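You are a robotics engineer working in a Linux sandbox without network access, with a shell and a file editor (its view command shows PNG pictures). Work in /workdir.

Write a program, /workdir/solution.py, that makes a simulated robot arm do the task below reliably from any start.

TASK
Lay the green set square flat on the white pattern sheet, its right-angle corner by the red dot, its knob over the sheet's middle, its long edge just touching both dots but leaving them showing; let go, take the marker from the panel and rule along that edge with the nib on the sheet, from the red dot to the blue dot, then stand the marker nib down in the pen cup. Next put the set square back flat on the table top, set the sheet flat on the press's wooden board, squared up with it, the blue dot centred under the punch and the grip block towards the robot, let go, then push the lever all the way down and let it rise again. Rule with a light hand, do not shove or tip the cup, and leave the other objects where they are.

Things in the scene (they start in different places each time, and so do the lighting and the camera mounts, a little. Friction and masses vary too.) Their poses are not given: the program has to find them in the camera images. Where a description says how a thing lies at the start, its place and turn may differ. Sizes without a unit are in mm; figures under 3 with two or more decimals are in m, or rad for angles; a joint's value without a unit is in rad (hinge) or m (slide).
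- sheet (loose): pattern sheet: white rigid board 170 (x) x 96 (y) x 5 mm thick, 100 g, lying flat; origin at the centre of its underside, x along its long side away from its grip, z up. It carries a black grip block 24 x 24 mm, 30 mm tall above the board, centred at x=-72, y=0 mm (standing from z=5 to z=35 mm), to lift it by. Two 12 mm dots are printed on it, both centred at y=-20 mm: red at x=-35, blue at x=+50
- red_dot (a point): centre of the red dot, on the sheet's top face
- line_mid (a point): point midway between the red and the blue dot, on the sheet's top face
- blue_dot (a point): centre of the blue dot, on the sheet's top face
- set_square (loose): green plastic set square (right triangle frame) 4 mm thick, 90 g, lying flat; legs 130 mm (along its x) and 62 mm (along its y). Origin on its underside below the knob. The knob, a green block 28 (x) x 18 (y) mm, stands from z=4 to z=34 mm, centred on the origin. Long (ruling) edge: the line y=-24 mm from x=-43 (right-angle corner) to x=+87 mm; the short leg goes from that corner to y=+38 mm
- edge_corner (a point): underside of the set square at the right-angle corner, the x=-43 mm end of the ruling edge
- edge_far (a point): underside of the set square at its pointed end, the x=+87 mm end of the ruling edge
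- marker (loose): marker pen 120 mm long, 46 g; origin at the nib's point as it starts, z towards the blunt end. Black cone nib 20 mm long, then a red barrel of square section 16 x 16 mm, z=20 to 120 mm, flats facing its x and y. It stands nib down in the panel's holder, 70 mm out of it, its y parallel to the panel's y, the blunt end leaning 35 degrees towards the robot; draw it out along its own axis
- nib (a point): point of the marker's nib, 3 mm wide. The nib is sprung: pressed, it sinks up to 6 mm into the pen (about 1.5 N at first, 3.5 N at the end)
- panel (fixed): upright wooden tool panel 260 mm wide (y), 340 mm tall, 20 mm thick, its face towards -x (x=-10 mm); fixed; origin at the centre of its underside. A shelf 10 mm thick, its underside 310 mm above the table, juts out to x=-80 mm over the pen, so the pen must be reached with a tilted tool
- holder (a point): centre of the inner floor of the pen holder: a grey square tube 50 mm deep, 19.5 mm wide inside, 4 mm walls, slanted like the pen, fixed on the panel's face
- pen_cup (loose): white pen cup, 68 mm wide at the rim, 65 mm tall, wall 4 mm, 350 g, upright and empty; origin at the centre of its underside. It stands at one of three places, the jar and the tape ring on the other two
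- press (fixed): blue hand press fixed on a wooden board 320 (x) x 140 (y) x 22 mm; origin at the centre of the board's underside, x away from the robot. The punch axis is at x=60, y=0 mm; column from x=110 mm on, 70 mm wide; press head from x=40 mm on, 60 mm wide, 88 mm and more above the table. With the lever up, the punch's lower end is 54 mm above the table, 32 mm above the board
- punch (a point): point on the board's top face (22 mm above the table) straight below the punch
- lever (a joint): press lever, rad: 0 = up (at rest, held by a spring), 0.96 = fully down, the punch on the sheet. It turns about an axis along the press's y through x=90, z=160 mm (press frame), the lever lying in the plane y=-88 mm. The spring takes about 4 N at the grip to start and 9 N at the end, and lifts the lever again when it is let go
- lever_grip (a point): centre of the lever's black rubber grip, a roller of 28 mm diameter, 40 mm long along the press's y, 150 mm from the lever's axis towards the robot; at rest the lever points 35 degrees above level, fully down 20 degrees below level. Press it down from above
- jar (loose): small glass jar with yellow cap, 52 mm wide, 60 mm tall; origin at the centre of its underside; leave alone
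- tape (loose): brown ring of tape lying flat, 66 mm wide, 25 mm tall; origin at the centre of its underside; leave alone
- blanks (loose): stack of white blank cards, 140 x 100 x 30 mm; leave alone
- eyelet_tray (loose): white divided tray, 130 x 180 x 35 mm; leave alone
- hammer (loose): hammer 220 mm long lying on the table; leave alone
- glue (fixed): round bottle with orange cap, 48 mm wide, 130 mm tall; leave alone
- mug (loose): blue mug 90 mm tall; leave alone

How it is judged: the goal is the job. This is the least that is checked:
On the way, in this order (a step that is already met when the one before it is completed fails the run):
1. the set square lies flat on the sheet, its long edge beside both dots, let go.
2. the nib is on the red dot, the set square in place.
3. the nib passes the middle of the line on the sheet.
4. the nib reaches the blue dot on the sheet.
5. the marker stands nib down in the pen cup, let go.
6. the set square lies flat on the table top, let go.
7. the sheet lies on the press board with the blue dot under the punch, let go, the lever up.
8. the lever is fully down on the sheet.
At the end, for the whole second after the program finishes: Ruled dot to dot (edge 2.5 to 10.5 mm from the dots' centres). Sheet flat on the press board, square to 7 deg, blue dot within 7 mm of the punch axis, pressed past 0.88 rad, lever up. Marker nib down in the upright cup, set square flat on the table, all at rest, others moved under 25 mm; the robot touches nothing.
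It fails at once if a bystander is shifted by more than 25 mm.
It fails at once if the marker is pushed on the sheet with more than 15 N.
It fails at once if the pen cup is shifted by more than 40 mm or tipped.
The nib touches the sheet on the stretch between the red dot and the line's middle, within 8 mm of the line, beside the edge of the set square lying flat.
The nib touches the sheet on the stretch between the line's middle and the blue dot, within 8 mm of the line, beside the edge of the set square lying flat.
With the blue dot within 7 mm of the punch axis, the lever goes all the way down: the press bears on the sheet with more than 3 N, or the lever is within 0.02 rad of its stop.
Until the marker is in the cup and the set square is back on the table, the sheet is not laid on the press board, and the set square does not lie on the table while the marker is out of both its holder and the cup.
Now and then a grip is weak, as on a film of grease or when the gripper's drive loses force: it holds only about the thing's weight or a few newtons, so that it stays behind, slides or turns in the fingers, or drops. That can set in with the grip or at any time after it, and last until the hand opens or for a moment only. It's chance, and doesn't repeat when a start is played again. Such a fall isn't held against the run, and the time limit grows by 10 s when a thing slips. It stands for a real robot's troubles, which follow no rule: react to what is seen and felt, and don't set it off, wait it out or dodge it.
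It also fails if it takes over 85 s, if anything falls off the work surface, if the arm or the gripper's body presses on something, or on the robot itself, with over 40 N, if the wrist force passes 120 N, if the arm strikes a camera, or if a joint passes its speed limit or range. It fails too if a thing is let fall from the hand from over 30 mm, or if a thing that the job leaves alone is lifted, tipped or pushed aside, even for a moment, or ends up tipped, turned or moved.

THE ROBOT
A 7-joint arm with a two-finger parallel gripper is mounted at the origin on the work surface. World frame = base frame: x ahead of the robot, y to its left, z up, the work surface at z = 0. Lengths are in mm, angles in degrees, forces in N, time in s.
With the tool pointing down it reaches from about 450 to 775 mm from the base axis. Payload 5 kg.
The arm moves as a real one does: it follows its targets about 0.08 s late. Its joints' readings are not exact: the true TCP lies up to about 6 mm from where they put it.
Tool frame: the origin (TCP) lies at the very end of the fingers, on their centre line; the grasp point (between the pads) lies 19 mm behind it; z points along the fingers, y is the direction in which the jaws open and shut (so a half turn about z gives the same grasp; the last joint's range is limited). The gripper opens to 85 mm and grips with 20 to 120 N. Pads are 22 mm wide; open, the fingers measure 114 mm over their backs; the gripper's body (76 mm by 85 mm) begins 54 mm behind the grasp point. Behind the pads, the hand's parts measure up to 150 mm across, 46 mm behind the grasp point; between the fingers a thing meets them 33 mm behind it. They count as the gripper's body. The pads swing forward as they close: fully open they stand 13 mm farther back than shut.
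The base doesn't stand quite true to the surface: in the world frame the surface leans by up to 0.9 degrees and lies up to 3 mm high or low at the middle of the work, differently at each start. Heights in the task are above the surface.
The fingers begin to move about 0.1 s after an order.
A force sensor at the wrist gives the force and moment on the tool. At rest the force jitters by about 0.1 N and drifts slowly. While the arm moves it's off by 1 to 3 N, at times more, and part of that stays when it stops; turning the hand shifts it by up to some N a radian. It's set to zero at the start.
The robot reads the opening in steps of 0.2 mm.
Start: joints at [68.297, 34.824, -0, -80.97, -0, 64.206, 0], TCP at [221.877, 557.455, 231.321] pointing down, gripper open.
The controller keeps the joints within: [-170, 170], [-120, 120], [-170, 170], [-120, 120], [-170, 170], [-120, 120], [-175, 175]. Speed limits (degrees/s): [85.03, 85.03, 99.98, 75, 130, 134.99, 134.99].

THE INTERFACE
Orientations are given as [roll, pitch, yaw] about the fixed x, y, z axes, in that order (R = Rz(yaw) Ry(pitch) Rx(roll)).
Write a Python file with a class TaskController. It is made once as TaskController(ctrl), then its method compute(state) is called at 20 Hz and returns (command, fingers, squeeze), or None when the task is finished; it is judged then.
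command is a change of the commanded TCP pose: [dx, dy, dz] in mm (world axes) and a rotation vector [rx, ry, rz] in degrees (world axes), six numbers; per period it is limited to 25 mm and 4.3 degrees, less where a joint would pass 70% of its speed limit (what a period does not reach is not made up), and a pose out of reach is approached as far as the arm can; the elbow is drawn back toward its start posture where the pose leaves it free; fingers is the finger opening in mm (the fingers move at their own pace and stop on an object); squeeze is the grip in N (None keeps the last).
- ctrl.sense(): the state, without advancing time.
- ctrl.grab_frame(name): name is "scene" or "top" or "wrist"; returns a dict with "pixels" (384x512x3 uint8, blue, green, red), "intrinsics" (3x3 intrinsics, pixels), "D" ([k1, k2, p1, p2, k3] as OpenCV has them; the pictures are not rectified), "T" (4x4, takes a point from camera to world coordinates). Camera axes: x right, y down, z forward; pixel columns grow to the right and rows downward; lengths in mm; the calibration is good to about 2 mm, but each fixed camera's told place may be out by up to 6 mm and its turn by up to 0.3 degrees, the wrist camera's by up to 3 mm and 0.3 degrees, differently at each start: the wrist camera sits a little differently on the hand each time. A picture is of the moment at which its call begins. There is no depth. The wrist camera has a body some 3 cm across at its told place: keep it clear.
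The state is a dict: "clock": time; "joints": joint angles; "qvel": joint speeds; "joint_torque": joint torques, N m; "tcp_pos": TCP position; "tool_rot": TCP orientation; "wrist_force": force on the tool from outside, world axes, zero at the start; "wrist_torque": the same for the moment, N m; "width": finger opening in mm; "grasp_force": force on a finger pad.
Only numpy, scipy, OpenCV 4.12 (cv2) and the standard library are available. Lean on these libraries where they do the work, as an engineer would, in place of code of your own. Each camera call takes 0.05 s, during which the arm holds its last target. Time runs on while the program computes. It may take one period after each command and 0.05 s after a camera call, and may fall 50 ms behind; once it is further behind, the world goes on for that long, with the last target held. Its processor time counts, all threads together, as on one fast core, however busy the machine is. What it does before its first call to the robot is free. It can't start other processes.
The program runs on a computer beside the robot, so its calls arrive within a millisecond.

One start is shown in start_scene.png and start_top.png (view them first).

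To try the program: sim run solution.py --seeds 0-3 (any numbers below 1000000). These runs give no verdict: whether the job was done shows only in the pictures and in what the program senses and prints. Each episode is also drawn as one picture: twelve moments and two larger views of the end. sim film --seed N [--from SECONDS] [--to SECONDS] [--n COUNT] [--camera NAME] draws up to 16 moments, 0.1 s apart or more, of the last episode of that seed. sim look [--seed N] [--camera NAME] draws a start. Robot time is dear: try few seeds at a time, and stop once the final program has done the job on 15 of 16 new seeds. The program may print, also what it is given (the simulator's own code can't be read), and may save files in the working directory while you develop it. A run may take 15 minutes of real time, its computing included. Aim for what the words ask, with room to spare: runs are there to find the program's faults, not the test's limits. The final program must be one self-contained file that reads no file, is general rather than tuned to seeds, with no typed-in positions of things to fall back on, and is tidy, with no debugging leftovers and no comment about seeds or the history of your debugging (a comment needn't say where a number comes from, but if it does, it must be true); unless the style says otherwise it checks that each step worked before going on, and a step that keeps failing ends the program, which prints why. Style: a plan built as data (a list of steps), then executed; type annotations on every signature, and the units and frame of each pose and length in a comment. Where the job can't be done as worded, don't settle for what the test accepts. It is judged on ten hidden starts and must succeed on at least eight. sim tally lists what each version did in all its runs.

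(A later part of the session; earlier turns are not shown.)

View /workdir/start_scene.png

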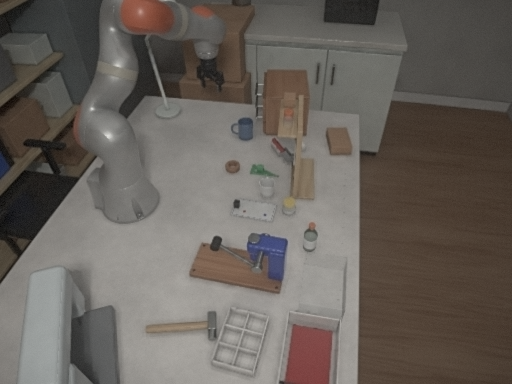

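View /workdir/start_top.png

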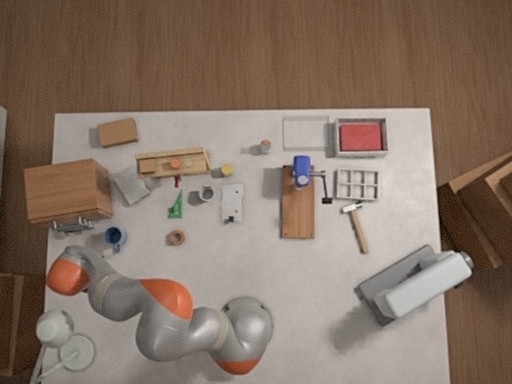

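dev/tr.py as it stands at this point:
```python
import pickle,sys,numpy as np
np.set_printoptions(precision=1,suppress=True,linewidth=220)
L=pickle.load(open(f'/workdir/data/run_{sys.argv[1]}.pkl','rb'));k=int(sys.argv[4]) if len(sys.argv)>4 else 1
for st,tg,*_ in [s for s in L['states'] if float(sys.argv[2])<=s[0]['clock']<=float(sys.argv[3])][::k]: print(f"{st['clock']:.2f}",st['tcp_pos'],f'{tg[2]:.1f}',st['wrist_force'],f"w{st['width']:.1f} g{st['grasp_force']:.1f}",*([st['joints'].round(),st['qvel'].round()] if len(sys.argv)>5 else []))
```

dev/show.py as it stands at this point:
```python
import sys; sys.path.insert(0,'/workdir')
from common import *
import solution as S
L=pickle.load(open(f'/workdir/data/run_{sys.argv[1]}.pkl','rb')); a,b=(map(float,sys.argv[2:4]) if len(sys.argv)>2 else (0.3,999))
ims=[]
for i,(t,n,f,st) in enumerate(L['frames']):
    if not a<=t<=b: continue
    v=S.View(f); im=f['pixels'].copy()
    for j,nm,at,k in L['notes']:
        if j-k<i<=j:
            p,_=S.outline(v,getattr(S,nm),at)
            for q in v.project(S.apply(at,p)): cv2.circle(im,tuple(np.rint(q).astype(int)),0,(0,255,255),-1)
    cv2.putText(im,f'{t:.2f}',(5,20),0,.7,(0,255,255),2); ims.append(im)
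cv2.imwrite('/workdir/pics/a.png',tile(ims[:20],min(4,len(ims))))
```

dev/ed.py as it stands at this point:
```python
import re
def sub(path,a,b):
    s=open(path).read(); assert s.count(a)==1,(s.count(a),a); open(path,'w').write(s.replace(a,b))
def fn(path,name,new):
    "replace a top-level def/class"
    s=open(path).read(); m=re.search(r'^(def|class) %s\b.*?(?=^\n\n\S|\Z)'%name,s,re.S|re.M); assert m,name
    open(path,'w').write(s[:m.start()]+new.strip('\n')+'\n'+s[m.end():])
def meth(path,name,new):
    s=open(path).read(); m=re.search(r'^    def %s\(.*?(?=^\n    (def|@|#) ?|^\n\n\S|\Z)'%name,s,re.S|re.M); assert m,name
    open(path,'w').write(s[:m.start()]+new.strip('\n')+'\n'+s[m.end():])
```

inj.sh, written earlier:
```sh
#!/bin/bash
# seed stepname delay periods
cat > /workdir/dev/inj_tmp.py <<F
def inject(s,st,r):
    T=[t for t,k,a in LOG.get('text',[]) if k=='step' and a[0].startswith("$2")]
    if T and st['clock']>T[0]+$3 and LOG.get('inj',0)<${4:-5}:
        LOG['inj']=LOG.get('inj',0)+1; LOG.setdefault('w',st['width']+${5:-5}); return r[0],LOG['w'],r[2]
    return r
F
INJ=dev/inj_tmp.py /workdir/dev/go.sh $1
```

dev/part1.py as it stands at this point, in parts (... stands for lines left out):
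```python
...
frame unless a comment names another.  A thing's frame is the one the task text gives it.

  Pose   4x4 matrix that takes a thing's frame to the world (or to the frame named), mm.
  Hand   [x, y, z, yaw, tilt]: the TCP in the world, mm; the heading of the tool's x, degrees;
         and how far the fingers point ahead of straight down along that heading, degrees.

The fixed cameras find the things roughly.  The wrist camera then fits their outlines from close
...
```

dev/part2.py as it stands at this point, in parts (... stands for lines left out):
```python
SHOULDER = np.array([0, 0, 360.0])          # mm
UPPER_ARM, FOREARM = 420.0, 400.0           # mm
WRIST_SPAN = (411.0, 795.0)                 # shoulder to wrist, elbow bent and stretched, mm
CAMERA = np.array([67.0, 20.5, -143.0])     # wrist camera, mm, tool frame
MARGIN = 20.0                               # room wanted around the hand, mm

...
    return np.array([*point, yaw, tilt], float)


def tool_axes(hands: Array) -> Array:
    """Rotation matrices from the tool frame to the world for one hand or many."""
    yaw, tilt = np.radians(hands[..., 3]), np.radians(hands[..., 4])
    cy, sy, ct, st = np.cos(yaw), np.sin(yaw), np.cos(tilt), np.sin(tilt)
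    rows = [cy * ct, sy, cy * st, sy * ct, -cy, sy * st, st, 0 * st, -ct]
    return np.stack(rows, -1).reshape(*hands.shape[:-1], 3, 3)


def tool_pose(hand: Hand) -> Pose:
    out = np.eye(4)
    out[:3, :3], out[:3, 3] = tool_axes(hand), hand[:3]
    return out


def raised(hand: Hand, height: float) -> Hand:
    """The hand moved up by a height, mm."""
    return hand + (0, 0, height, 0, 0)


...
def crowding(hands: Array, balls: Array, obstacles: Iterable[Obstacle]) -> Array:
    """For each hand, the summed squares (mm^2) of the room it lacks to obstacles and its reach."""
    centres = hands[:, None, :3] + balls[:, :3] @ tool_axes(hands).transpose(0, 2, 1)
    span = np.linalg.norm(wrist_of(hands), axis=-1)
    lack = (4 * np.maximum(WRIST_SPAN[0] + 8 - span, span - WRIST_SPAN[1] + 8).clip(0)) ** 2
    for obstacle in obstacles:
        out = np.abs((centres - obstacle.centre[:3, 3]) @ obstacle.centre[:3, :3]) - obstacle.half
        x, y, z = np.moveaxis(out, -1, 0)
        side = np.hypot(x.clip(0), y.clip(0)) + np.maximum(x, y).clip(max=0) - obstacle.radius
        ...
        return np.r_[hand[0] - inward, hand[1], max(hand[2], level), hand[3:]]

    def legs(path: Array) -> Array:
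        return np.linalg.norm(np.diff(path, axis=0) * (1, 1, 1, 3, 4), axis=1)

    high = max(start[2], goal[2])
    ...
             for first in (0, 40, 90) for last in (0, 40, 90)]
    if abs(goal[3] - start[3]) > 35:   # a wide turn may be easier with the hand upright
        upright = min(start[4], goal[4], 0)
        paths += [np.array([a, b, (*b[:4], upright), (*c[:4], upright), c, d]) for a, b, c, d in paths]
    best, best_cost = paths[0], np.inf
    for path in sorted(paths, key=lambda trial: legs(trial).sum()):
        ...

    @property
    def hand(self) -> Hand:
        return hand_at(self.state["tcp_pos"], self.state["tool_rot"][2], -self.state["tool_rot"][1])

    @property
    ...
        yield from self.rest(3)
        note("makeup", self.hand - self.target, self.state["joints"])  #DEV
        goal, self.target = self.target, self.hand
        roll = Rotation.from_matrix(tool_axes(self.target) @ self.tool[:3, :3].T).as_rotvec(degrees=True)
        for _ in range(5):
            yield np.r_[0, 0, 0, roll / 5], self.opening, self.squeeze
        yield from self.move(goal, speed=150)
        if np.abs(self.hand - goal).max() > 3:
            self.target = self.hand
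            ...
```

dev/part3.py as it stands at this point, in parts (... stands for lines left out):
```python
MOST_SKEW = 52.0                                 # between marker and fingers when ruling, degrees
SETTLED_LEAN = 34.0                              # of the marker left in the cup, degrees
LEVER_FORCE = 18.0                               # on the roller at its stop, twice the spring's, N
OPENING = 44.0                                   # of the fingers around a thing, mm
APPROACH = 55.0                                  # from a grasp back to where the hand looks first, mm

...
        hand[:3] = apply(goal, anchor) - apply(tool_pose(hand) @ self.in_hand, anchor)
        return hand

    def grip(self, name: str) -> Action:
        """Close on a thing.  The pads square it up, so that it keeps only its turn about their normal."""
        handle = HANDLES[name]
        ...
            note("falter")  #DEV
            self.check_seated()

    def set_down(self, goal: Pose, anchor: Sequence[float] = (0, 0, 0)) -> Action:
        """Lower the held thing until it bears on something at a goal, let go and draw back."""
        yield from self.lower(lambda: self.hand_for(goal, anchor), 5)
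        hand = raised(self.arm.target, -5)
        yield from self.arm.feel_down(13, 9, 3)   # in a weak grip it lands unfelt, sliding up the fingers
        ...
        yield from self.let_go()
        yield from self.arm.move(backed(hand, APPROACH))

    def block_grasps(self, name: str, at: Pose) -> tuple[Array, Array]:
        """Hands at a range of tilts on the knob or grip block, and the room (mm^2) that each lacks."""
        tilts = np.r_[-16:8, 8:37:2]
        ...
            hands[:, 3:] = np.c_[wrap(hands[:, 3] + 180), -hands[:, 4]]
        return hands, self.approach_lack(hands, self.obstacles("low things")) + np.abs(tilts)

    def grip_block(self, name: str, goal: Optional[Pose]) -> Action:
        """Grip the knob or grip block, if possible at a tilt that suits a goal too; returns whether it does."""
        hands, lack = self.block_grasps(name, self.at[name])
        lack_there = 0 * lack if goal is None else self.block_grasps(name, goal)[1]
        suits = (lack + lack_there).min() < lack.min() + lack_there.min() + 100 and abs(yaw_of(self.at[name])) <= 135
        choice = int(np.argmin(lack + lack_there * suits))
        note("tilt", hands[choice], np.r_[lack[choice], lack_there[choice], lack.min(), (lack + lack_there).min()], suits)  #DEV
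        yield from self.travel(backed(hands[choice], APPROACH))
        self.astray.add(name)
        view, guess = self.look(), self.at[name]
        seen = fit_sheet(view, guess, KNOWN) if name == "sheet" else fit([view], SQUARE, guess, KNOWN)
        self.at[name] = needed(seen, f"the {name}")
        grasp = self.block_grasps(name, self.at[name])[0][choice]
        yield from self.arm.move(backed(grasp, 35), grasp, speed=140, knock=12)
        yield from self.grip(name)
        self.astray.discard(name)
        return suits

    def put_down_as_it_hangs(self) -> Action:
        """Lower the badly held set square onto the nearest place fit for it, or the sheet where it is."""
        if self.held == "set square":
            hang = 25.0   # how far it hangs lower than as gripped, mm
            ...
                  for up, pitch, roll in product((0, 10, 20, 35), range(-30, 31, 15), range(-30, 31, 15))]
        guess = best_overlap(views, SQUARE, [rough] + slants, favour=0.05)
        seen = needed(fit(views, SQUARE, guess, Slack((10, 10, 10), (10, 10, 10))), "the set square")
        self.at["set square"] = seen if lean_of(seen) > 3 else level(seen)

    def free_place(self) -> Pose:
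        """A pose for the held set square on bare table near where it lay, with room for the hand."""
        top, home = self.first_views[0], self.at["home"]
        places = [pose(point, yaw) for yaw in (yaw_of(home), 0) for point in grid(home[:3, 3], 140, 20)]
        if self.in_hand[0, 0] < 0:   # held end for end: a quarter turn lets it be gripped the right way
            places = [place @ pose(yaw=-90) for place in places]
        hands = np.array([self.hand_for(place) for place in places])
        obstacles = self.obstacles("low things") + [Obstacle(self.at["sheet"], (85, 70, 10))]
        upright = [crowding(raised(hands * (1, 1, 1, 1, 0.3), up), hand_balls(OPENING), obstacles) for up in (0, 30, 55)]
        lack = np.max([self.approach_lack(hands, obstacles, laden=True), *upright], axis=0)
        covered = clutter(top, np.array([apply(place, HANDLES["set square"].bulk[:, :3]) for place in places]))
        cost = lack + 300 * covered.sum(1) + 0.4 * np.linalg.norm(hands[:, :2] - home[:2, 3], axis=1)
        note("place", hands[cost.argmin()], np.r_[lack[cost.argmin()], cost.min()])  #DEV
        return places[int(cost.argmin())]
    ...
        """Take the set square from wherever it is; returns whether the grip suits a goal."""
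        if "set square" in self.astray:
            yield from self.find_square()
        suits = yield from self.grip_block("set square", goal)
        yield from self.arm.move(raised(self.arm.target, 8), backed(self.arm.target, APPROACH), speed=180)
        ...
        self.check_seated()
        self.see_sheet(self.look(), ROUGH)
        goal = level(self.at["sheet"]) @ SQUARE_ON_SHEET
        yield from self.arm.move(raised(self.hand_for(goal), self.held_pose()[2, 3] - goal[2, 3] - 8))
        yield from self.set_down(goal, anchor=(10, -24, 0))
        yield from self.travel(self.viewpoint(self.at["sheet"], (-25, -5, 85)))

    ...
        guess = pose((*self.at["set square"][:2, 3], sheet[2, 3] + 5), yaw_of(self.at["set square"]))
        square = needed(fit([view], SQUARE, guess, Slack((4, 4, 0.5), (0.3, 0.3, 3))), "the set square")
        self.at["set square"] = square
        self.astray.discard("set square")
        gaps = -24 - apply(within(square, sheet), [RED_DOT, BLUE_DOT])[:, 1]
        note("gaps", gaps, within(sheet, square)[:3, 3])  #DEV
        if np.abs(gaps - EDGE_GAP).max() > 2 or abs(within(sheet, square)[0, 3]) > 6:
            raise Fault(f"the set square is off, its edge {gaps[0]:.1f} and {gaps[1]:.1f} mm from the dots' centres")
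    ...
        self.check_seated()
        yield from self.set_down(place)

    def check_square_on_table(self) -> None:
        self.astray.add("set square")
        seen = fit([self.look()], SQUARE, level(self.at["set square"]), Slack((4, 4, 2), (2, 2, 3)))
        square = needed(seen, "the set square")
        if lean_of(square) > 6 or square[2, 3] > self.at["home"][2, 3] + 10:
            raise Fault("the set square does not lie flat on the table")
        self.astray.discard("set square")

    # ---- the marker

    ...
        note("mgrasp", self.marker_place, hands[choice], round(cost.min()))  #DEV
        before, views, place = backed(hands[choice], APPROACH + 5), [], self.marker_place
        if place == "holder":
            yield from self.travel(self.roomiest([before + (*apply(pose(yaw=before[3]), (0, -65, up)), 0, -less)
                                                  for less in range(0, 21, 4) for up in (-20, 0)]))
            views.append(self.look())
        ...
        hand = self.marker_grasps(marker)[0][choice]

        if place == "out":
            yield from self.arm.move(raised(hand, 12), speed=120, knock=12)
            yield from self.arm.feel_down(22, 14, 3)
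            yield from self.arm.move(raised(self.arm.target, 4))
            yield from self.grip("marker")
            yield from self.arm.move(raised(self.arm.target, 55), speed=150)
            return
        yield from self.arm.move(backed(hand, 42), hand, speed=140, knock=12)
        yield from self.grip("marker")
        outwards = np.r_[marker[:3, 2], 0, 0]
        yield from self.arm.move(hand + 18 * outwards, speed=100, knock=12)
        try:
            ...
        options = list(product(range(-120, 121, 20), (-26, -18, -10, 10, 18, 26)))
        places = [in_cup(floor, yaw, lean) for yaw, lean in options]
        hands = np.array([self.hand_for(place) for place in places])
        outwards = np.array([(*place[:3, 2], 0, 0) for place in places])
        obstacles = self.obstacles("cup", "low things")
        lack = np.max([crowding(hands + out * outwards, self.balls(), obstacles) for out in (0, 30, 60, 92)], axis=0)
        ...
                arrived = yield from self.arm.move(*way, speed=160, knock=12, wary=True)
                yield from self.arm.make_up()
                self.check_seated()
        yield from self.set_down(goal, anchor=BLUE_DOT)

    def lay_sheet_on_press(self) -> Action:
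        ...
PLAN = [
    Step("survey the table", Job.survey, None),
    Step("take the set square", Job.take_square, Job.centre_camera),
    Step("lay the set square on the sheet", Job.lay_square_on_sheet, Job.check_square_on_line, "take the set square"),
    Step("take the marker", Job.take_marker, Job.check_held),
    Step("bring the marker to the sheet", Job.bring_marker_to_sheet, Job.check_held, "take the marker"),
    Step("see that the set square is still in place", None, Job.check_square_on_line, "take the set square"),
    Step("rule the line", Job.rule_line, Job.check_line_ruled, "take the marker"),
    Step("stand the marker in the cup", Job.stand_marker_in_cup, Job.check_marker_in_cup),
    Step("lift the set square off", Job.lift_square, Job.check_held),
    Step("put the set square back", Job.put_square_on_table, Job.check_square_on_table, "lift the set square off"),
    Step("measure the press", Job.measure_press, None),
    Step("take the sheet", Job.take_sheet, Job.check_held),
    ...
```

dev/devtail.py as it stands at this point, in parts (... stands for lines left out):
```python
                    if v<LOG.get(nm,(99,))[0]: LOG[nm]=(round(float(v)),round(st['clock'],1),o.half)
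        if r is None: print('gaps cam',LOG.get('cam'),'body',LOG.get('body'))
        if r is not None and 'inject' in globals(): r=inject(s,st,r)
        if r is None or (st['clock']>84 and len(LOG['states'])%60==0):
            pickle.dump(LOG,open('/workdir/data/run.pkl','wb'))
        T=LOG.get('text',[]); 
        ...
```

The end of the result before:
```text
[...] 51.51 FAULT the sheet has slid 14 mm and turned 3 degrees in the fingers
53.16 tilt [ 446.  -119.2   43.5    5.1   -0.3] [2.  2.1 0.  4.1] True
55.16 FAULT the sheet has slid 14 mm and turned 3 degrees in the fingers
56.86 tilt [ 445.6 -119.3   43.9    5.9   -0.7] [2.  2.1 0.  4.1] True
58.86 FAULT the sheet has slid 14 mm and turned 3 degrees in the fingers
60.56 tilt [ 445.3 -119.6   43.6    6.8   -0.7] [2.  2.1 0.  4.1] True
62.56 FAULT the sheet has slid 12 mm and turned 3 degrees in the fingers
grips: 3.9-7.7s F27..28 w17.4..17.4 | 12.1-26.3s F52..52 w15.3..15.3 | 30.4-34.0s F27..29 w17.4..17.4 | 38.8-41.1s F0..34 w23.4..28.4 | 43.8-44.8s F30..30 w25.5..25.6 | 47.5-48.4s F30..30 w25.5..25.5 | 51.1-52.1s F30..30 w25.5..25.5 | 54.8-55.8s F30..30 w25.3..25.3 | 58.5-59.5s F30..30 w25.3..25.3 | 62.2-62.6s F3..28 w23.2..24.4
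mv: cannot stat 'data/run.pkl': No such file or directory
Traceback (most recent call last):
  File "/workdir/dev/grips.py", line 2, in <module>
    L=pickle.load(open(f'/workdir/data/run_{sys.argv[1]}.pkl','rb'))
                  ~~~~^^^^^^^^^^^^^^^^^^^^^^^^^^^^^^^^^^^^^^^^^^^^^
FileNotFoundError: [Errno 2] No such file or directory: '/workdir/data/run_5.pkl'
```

```bash
cd /workdir/dev; awk '$1>39 && $1<48' ../data/run_7.txt; python3 tr.py 7 40 41.4 2; python3 show.py 7 40 48
```

View /workdir/pics/a.png

View /workdir/pics/film_66_5.png

```text
39.31 dots [553.6  -6.9  34.6   0.   -0.3   0.2] [-0.1  0.  32.   0.1]
39.31 held sheet [ 0.4  0.1 -0.3] -0.2 [71.6 -0.1 14.1]
39.31 step lay the sheet on the press
40.06 dots [523.6 -62.1  34.9   0.   -0.   -3.7] [-0.   0.  32.   0.1]
40.06 held sheet [ 0.3  0.1 -0.4] -0.2 [71.6 -0.1 14.2]
40.76 dots [ 517.5 -120.5   20.6    0.2    6.7    1.5] [ 0.3 -0.  34.   1.1]
40.76 held sheet [ 1.6 -3.5 -6.4] 6.5 [68.9 -2.9 28.4]
40.76 FAULT the sheet has slid 6 mm and turned 7 degrees in the fingers
41.81 step take the sheet
42.21 dots [ 518.4 -121.3   23.8  -19.7    1.8    2.4] [ 0.  -0.   0.   0.  36.   0.1]
42.21 tilt [ 447.  -118.1   43.3    2.4    0.2] [2.  2.1 0.  4.1] True
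42.66 dots [ 518.5 -121.4   24.   -19.8    1.8    2.4] [ 0.  -0.   0.   0.  37.   0.1]
44.21 dots [ 516.  -120.8   23.5   -0.1   -0.8    1.5] [ 0.4 -0.1 34.   0.9]
44.21 held sheet [ -3.2  -4.3 -14.4] -2.6 [68.5  5.5 32.2]
44.21 FAULT the sheet has slid 14 mm and turned 3 degrees in the fingers
45.46 step take the sheet
45.86 dots [ 517.9 -120.5   23.6  -19.1    2.1    3.2] [ 0.  -0.   0.1  0.  36.   0. ]
45.86 tilt [ 446.7 -118.5   43.5    3.2   -0.1] [2.  2.1 0.  4.1] True
46.31 dots [ 518.1 -120.5   23.8  -19.1    2.     3.3] [-0. -0.  0.  0. 37.  0.]
47.86 dots [ 515.6 -120.    23.9   -0.1   -0.7    2.4] [ 0.4 -0.1 34.   0.9]
47.86 held sheet [ -3.   -4.2 -14.1] -2.7 [68.6  5.3 31.7]
47.86 FAULT the sheet has slid 14 mm and turned 3 degrees in the fingers
40.01 [452.1 -56.9  46.8] 46.8 [-0.9 -2.6 -0.4] w23.4 g31.4
40.16 [451.6 -57.7  46.8] 46.8 [-0.1  0.3 -1. ] w23.4 g31.4
40.26 [451.4 -61.4  46.8] 46.8 [-0.4  0.6 -0.1] w23.4 g31.4
40.36 [450.8 -71.2  46.8] 46.8 [-0.4 -1.2 -1. ] w23.4 g31.4
40.46 [449.9 -85.7  46.8] 46.8 [-1.7 -2.4 -1. ] w23.4 g31.4
40.56 [ 448.9 -101.1   46.8] 46.8 [ 0.  -0.7 -1.4] w23.4 g31.4
40.66 [ 447.9 -115.5   46.8] 46.8 [-2.3 -3.5 -0.6] w28.4 g0.1
40.76 [ 447.7 -118.8   46.8] 46.8 [-0.1 -1.1  0.1] w28.4 g0.2
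40.91 [ 447.8 -118.7   46.9] 46.8 [-0.7  0.3  5. ] w24.9 g29.5
41.01 [ 447.8 -118.7   46.8] 46.1 [-1.2  1.   8.7] w24.9 g30.1
41.11 [ 447.7 -118.6   46.1] 46.4 [-6.7  3.  31. ] w24.9 g33.6
41.21 [ 447.8 -118.6   46.6] 46.4 [-3.1  1.2 14.3] w24.9 g30.9
41.31 [ 447.7 -118.7   46.5] 46.4 [-0.2 -1.2  0.3] w38.2 g0.0
```

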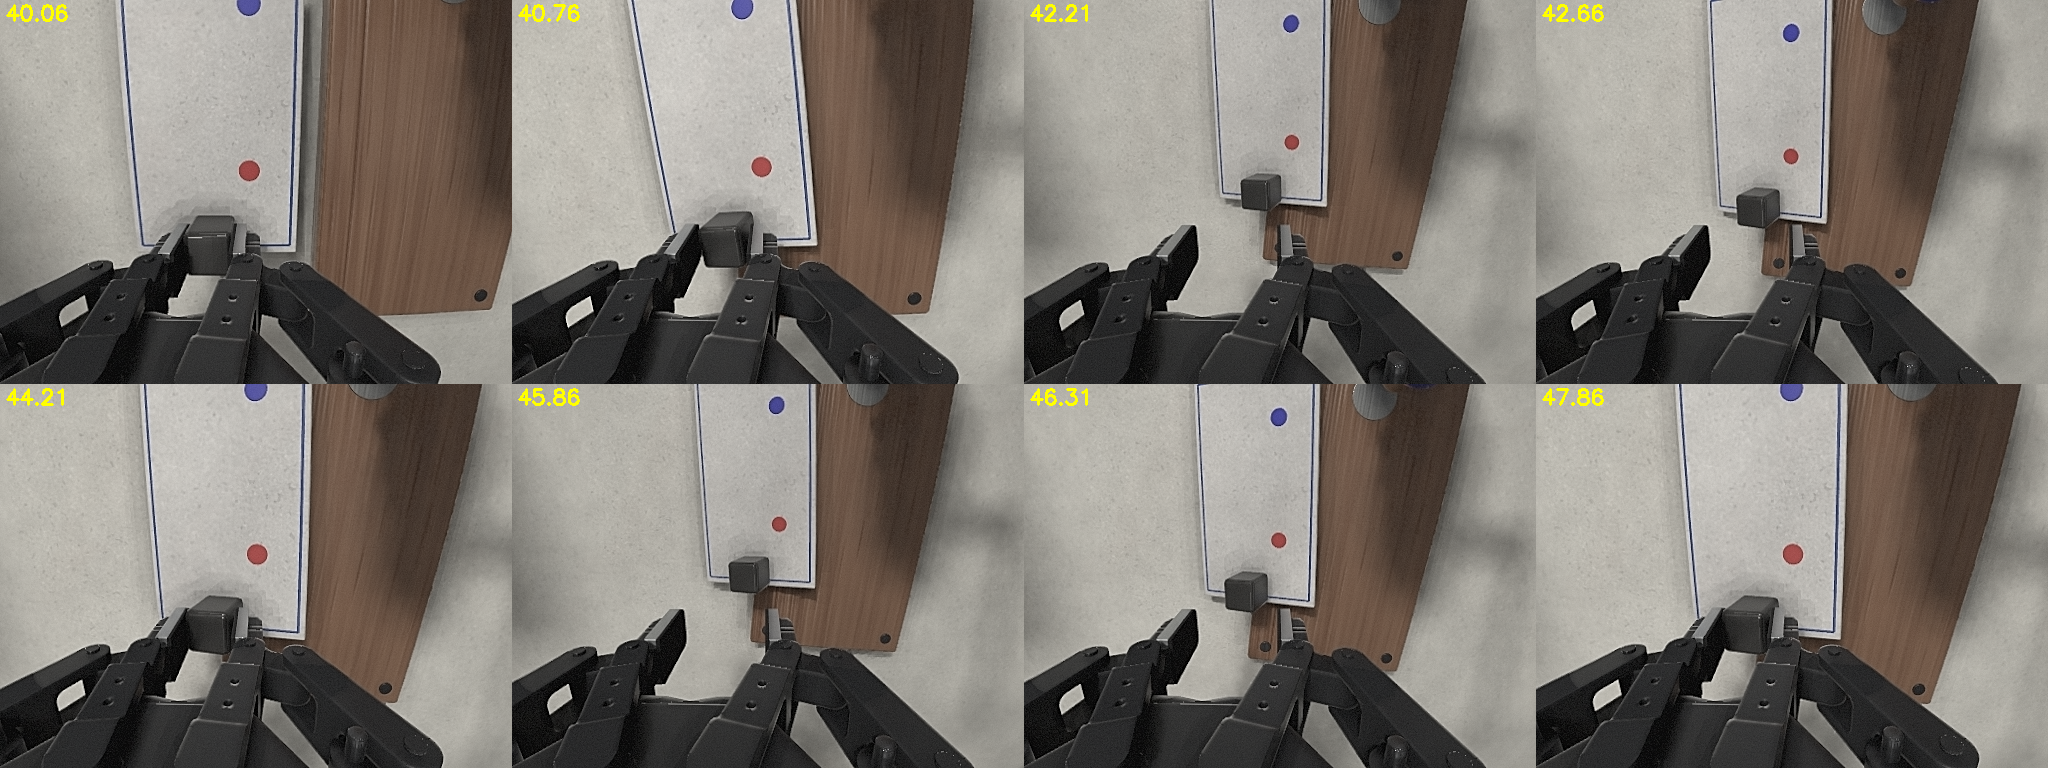

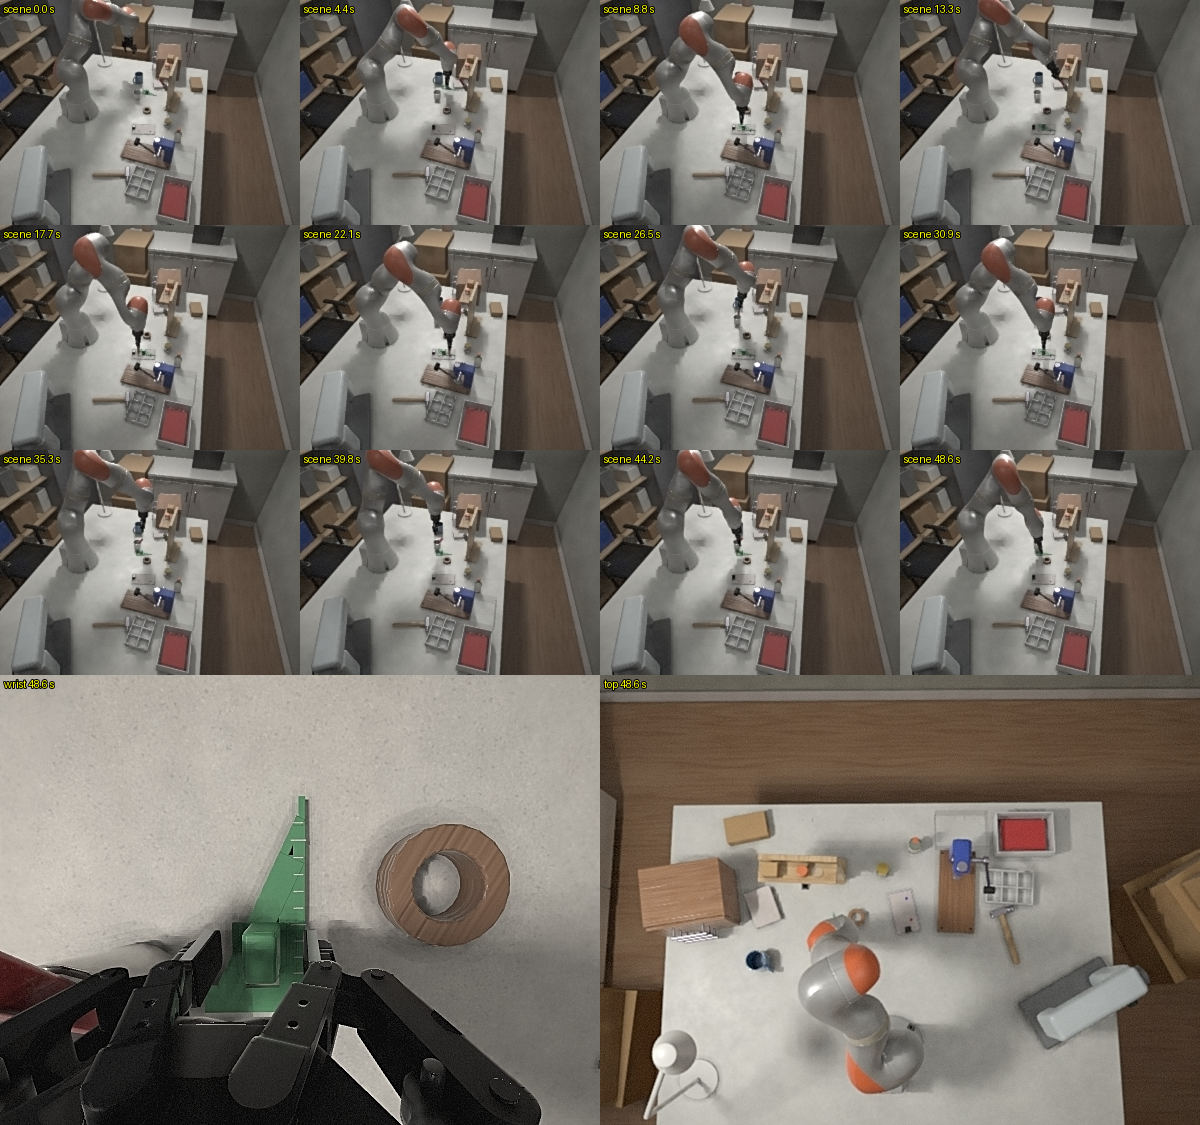

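```bash
cd /workdir/dev; python3 - <<'E'
from ed import *
p='part1.py'
sub(p,'''  Hand   [x, y, z, yaw, tilt]: the TCP in the world, mm; the heading of the tool's x, degrees;
         and how far the fingers point ahead of straight down along that heading, degrees.''','''  Hand   [x, y, z, yaw, tilt, roll]: the TCP in the world, mm; then, in degrees, the heading of the
         tool's x, how far the fingers point ahead of straight down, and how far to the left.''')
p='part2.py'
fn(p,'hand_at','''
def hand_at(point: Sequence[float], yaw: float = 0, tilt: float = 0) -> Hand:
    """A hand without roll, or a change of one, from a world point (mm) and angles (degrees)."""
    return np.array([*point, yaw, tilt, 0], float)


def hand_of(tool: Pose) -> Hand:
    """The hand that has the tool at a world pose."""
    return np.r_[tool[:3, 3], yaw_of(tool), -pitch_of(tool), heading(-tool[2, [2, 1]])]
''')
fn(p,'tool_axes','''
def tool_axes(hands: Array) -> Array:
    """Rotation matrices from the tool frame to the world for one hand or many."""
    return Rotation.from_euler("ZYX", hands[..., 3:] * (1, -1, 1) + (0, 0, 180), degrees=True).as_matrix()
''')
s=open(p).read(); a=s.index("def tool_pose"); b=s.index("def raised"); s=s[:a]+s[b:]; open(p,'w').write(s)
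sub(p,"hand + (0, 0, height, 0, 0)","hand + hand_at((0, 0, height))")
sub(p,"(1, 1, 1, 3, 4)","(1, 1, 1, 3, 4, 4)")
sub(p,"(*b[:4], upright), (*c[:4], upright)","(*b[:4], upright, 0), (*c[:4], upright, 0)")
sub(p,'''return hand_at(self.state["tcp_pos"], self.state["tool_rot"][2], -self.state["tool_rot"][1])''',"return hand_of(self.tool)")
s=open(p).read(); a=s.index("        roll = Rotation.from_matrix(tool_axes(self.target)"); b=s.index("        yield from self.move(goal, speed=150)"); s=s[:a]+s[b:]; open(p,'w').write(s)
sub(p,"    for obstacle in obstacles:\n","    lack += (10 * (np.abs(hands[:, 3] - np.degrees(np.arctan2(wrist[:, 1], wrist[:, 0]))) - MOST_TWIST).clip(0)) ** 2\n    for obstacle in obstacles:\n")
sub(p,"    span = np.linalg.norm(wrist_of(hands), axis=-1)","    wrist = wrist_of(hands)\n    span = np.linalg.norm(wrist, axis=-1)")
sub(p,"CAMERA = np","MOST_TWIST = 115.0                          # of the hand's heading from the arm's, degrees\nCAMERA = np")
p='part3.py'
meth(p,'hand_for','''
    def hand_for(self, goal: Pose) -> Hand:
        """The hand that brings the held thing to a goal."""
        return hand_of(goal @ np.linalg.inv(self.in_hand))
''')
meth(p,'grip','''
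    def grip(self, name: str, turn: int = 0) -> Action:
        """Close on a thing, the hand turned (degrees) about the thing's z from the usual grip.

        The pads square the thing up, so that it keeps only its turn about their normal.
        """
        handle = HANDLES[name]
        yield from self.arm.close(KNOB_LENGTH if turn % 180 else handle.width, handle.squeeze)
        loose = within(self.arm.tool, self.at[name])
        seated = pose(apply(loose, handle.pads) * (1, 0, 1), 0, heading(-loose[[2, 0], 2]), 180)
        self.as_gripped = self.in_hand = seated @ pose(yaw=-turn) @ pose(np.negative(handle.pads))
        self.held, self.grip_sound, self.sightings = name, True, []
''')
sub(p,"def set_down(self, goal: Pose, anchor: Sequence[float] = (0, 0, 0))","def set_down(self, goal: Pose)")
sub(p,"self.hand_for(goal, anchor)","self.hand_for(goal)"); sub(p,", anchor=(10, -24, 0)",""); sub(p,", anchor=BLUE_DOT","")
meth(p,'block_grasps','''
    def block_grasps(self, name: str, at: Pose, turn: int = 0) -> tuple[Array, Array]:
        """Hands at a range of tilts on the knob or grip block, turned (degrees), and a cost (mm^2) for each."""
        tilts, block = np.r_[-16:8, 8:37:2], (at if lean_of(at) > 3 else level(at)) @ pose(HANDLES[name].tcp, turn)
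        hands = np.array([hand_of(block @ pose((tilt / 7, 0, abs(tilt) / 6), 0, -tilt, 180)) for tilt in tilts])
        return hands, self.approach_lack(hands, self.obstacles("low things")) + np.abs(tilts) + 250 * (turn != 0)
''')
meth(p,'grip_block','''
    def grip_block(self, name: str, goal: Optional[Pose]) -> Action:
        """Grip the knob or grip block, if possible in a way that suits a goal too; returns whether it does."""
        grasps = {turn: self.block_grasps(name, self.at[name], turn) for turn in ((0,) if name == "sheet" else (0, 90, -90))}
        turn = min(grasps, key=lambda trial: grasps[trial][1].min())
        hands, cost = grasps[turn]
        cost_there = 0 * cost if goal is None else self.block_grasps(name, goal)[1]
        suits = turn == 0 and (cost + cost_there).min() < cost.min() + cost_there.min() + 100
        choice = int(np.argmin(cost + cost_there * suits))
        note("tilt", hands[choice], np.r_[cost[choice], cost_there[choice], cost.min(), (cost + cost_there).min()], turn, suits)  #DEV
        yield from self.travel(backed(hands[choice], APPROACH))
        self.astray.add(name)
        view, guess = self.look(), self.at[name]
        seen = fit_sheet(view, guess, KNOWN) if name == "sheet" else fit([view], SQUARE, guess, KNOWN)
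        self.at[name] = needed(seen, f"the {name}")
        yield from self.reach_in(self.block_grasps(name, self.at[name], turn)[0][choice])
        yield from self.grip(name, turn)
        self.astray.discard(name)
        return suits
''')
sub(p,"    def grip(self",'''    def reach_in(self, hand: Hand, *but: str) -> Action:
        """Come in along the fingers; slowly if anything but the groups named is very close."""
        tight = crowding(hand[None], self.balls(), self.obstacles("low things", *but))[0] > 0.8 * MARGIN ** 2
        yield from self.arm.move(backed(hand, 40), hand, speed=20 if tight else 140, knock=6 if tight else 12)

    def grip(self''')
sub(p,"self.arm.move(raised(hand, 12), speed=120, knock=12)","self.reach_in(raised(hand, 12))")
sub(p,"self.arm.move(backed(hand, 42), hand, speed=140, knock=12)",'self.reach_in(hand, "marker", "cup")')
sub(p,"OPENING = 44.0","KNOB_LENGTH = 28.0                               # mm\nOPENING = 44.0")
sub(p,'''        places = [pose(point, yaw) for yaw in (yaw_of(home), 0) for point in grid(home[:3, 3], 140, 20)]
        if self.in_hand[0, 0] < 0:   # held end for end: a quarter turn lets it be gripped the right way
            places = [place @ pose(yaw=-90) for place in places]
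''','''        places = [pose(point, yaw) for yaw in (yaw_of(home), 0, 30) for point in grid(home[:3, 3], 140, 20)]
''')
sub(p,'''        upright = [crowding(raised(hands * (1, 1, 1, 1, 0.3), up), hand_balls(OPENING), obstacles) for up in (0, 30, 55)]
        lack = np.max([self.approach_lack(hands, obstacles, laden=True), *upright], axis=0)''','''        regrips = np.array([hand_at(apply(place, HANDLES["set square"].tcp), yaw_of(place), 4) for place in places])
        lack = self.approach_lack(hands, obstacles, laden=True) + self.approach_lack(regrips, obstacles)''')
sub(p,"cost = lack + 300 * covered.sum(1) + 0.4 * np.linalg.norm(hands[:, :2] - home[:2, 3], axis=1)","cost = lack + 300 * covered.sum(1) + 0.4 * np.linalg.norm(regrips - hand_at(home[:3, 3], yaw_of(home)), axis=1)")
sub(p,"before + (*apply(pose(yaw=before[3]), (0, -65, up)), 0, -less)","before + hand_at(apply(pose(yaw=before[3]), (0, -65, up)), 0, -less)")
sub(p,"np.r_[marker[:3, 2], 0, 0]","hand_at(marker[:3, 2])")
sub(p,"(*place[:3, 2], 0, 0)","hand_at(place[:3, 2])")
sub(p,"    def check_square_on_table(",'''    def square_out_of_the_way(self) -> bool:
        """Whether the set square lies flat on the table, clear of the sheet and of its way to the press."""
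        square = within(self.at["sheet"], self.at["set square"])
        return lean_of(square) < 5 and square[2, 3] < 12 and apply(square, HANDLES["set square"].bulk[:, :3])[:, 1].min() > 60

    def put_square_back(self) -> Action:
        """Take the set square off the sheet, unless a slip has already left it well placed."""
        if "set square" in self.astray:
            yield from self.find_square()
        if not self.square_out_of_the_way():
            yield from self.lift_square()
            self.check_held()
            yield from self.put_square_on_table()

    def check_square_on_table(''')
sub(p,'''        square = needed(seen, "the set square")
        if lean_of(square) > 6 or square[2, 3] > self.at["home"][2, 3] + 10:''','''        self.at["set square"] = needed(seen, "the set square")
        if not self.square_out_of_the_way():''')
sub(p,'''seen if lean_of(seen) > 3 else level(seen)
''','''seen
        self.astray.discard("set square")
''')
sub(p,'''    Step("lift the set square off", Job.lift_square, Job.check_held),
    Step("put the set square back", Job.put_square_on_table, Job.check_square_on_table, "lift the set square off"),''','''    Step("put the set square back", Job.put_square_back, Job.check_square_on_table),''')
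sub('devtail.py',"(st['clock']>84 and len(LOG['states'])%60==0)","(st['clock']>84 and len(LOG['states'])%60==0) or np.linalg.norm(st['wrist_force'])>38")
E
export Q='FAULT|falter|gaps|punch|route|makeup|tilt|place'; ./inj.sh 5 "lay the set" 0.45;  ./inj.sh 7 "lay the sheet" 1.1; ./inj.sh 8 "lay the set" 0.55
```

```text
seed 5: ran (61.54 s, 0.39 s of it while the program computed)
  peaks (forces smoothed over 0.04 s; joint_speed as a share of its limit): {'wrist_N': 30.62, 'joint_speed': 0.6}
  printed:
    5.3 s, lay the set square on the sheet: it slipped out of the fingers
    Done.
    gaps cam (21, 31.3, (40, 133, 5)) body (27, 34.3, (20, 14, 38))
seed 5 drawn, picture: /workdir/pics/film_68_5.png
1.57 tilt [436.8 355.   21.1   3.8   0.   -0. ] [0. 0. 0. 0.] 0 True
5.28 FAULT it slipped out of the fingers
8.18 tilt [451.9 221.7  16.   -2.6   0.   -0. ] [0. 0. 0. 0.] 0 True
10.65 route [[453.0, 222.0, 71.0, -3.0, -0.0, -0.0], [453.0, 222.0, 115.0, -3.0, -0.0, -0.0], [474.0, -16.0, 115.0, 8.0, -0.0, -0.0], [474.0, -16.0, 80.0, 8.0, -0.0, -0.0]] 395
15.00 gaps [6.1 5.9] [-0.3 10.   4.9]
22.80 gaps [6.1 5.8] [-0.3 10.   4.9]
35.40 tilt [511.4 -44.6  17.8  11.    0.   -0. ] [0. 0. 0. 0.] 0 True
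38.65 place [436.7 374.9  20.2   3.9  -1.2  -0. ] [0.  9.3]
45.89 tilt [443.3 -68.3  13.1  11.2   2.   -0. ] [2.  2.2 0.  4.2] 0 True
52.94 punch [59.6 -0.8 27.4] -0.1
grips: 3.7-5.3s F0..27 w9.1..22.4 | 10.1-13.8s F27..28 w17.5..17.5 | 19.1-34.2s F52..52 w15.3..15.3 | 38.0-42.7s F9..36 w17.2..17.9 | 47.9-51.6s F31..35 w23.4..23.4
seed 7: ran (70.78 s, 0.33 s of it while the program computed)
  peaks (forces smoothed over 0.04 s; joint_speed as a share of its limit): {'wrist_N': 71.42, 'joint_speed': 0.64}
  printed:
    40.8 s, lay the sheet on the press: the sheet has slid 6 mm and turned 6 degrees in the fingers
    48.0 s, lay the sheet on the press: the blue dot lies 5.4 mm off the punch, the sheet -0.1 degrees askew
    51.7 s, lay the sheet on the press: the hand ran into something
    56.0 s, lay the sheet on the press: the hand ran into something
    59.5 s, take the sheet: the grip on the sheet has gone weak
    65.2 s, lay the sheet on the press: the hand ran into something
    69.5 s, lay the sheet on the press: the hand ran into something
    Giving up: 'lay the sheet on the press' failed 6 times.
    gaps cam (23, 12.1, (40, 133, 5)) body (27, 26.4, (20, 14, 38))
seed 7 drawn, picture: /workdir/pics/film_69_7.png
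1.81 tilt [522.2 308.8  22.9   3.    8.   -0. ] [ 9.7  8.   9.7 17.7] 0 True
8.87 gaps [6.1 6.3] [-0.4 10.2  5.3]
15.17 gaps [6.3 6.3] [-0.7 10.3  5.1]
27.52 tilt [552.1   3.4  22.3   0.3   0.   -0. ] [0. 0. 0. 0.] 0 True
31.02 place [501.  308.8  22.5   2.9  -0.6  -0. ] [0.  9.3]
36.77 tilt [481.2  -7.2  17.5   0.3   2.   -0. ] [2.  2.3 0.  4.3] 0 True
40.83 FAULT the sheet has slid 6 mm and turned 6 degrees in the fingers
42.27 tilt [ 446.9 -120.3   36.9    3.     0.   -19.8] [2.  2.3 0.  4.3] 0 True
47.98 punch [64.2  3.4 38.3] -0.1
47.98 FAULT the blue dot lies 5.4 mm off the punch, the sheet -0.1 degrees askew
48.62 tilt [ 469.4 -173.9   37.    -3.7    4.    -0. ] [4.3 4.  4.3 8.3] 0 True
51.67 FAULT the hand ran into something
53.17 tilt [ 439.5 -175.2   37.3   -3.4    2.    -0. ] [2.  3.8 0.  5.8] 0 True
55.98 FAULT the hand ran into something
57.48 tilt [ 439.3 -175.3   37.    -3.3    2.    -0. ] [2.  3.8 0.  5.8] 0 True
59.48 FAULT the grip on the sheet has gone weak
62.38 tilt [ 438.7 -172.2   36.7   -4.8    2.    -0. ] [2.  3.8 0.  5.8] 0 True
65.17 FAULT the hand ran into something
66.67 tilt [ 439.3 -175.2   37.4   -3.4    2.    -0. ] [2.  3.8 0.  5.8] 0 True
69.47 FAULT the hand ran into something
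grips: 3.9-7.7s F27..28 w17.4..17.4 | 12.1-26.3s F52..52 w15.3..15.3 | 30.4-34.1s F27..28 w17.4..17.4 | 38.9-41.2s F0..34 w23.4..28.4 | 44.3-46.7s F34..38 w23.4..23.4 | 50.4-52.0s F31..40 w23.4..23.4 | 54.8-56.3s F31..41 w23.4..23.4 | 59.1-61.2s F8..31 w23.4..24.6 | 63.9-65.5s F31..40 w23.4..23.4 | 68.3-69.5s F31..38 w23.4..23.4
seed 8: ran (21.67 s, 0.53 s of it while the program computed)
  peaks (forces smoothed over 0.04 s; joint_speed as a share of its limit): {'wrist_N': 5.67, 'joint_speed': 0.52}
  printed:
    5.5 s, lay the set square on the sheet: it slipped out of the fingers
    8.2 s, take the set square: the set square is not seen where it should be
    10.6 s, take the set square: the set square is not seen where it should be
    13.0 s, take the set square: the set square is not seen where it should be
    15.4 s, take the set square: the set square is not seen where it should be
    17.9 s, take the set square: the set square is not seen where it should be
    20.2 s, take the set square: the set square is not seen where it should be
    Giving up: 'take the set square' failed 6 times.
    gaps cam (24, 4.1, (8, 8, 35)) body (40, 3.3, (0, 0, 60))
seed 8 drawn, picture: /workdir/pics/film_70_8.png
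1.72 tilt [480.  324.4  20.1  -0.8   8.   -0. ] [10.2  8.  10.  18.2] 0 True
5.48 FAULT it slipped out of the fingers
8.23 FAULT the set square is not seen where it should be
10.64 FAULT the set square is not seen where it should be
13.04 FAULT the set square is not seen where it should be
15.45 FAULT the set square is not seen where it should be
17.85 FAULT the set square is not seen where it should be
20.25 FAULT the set square is not seen where it should be
grips: 3.8-5.5s F0..27 w9.1..22.4
```

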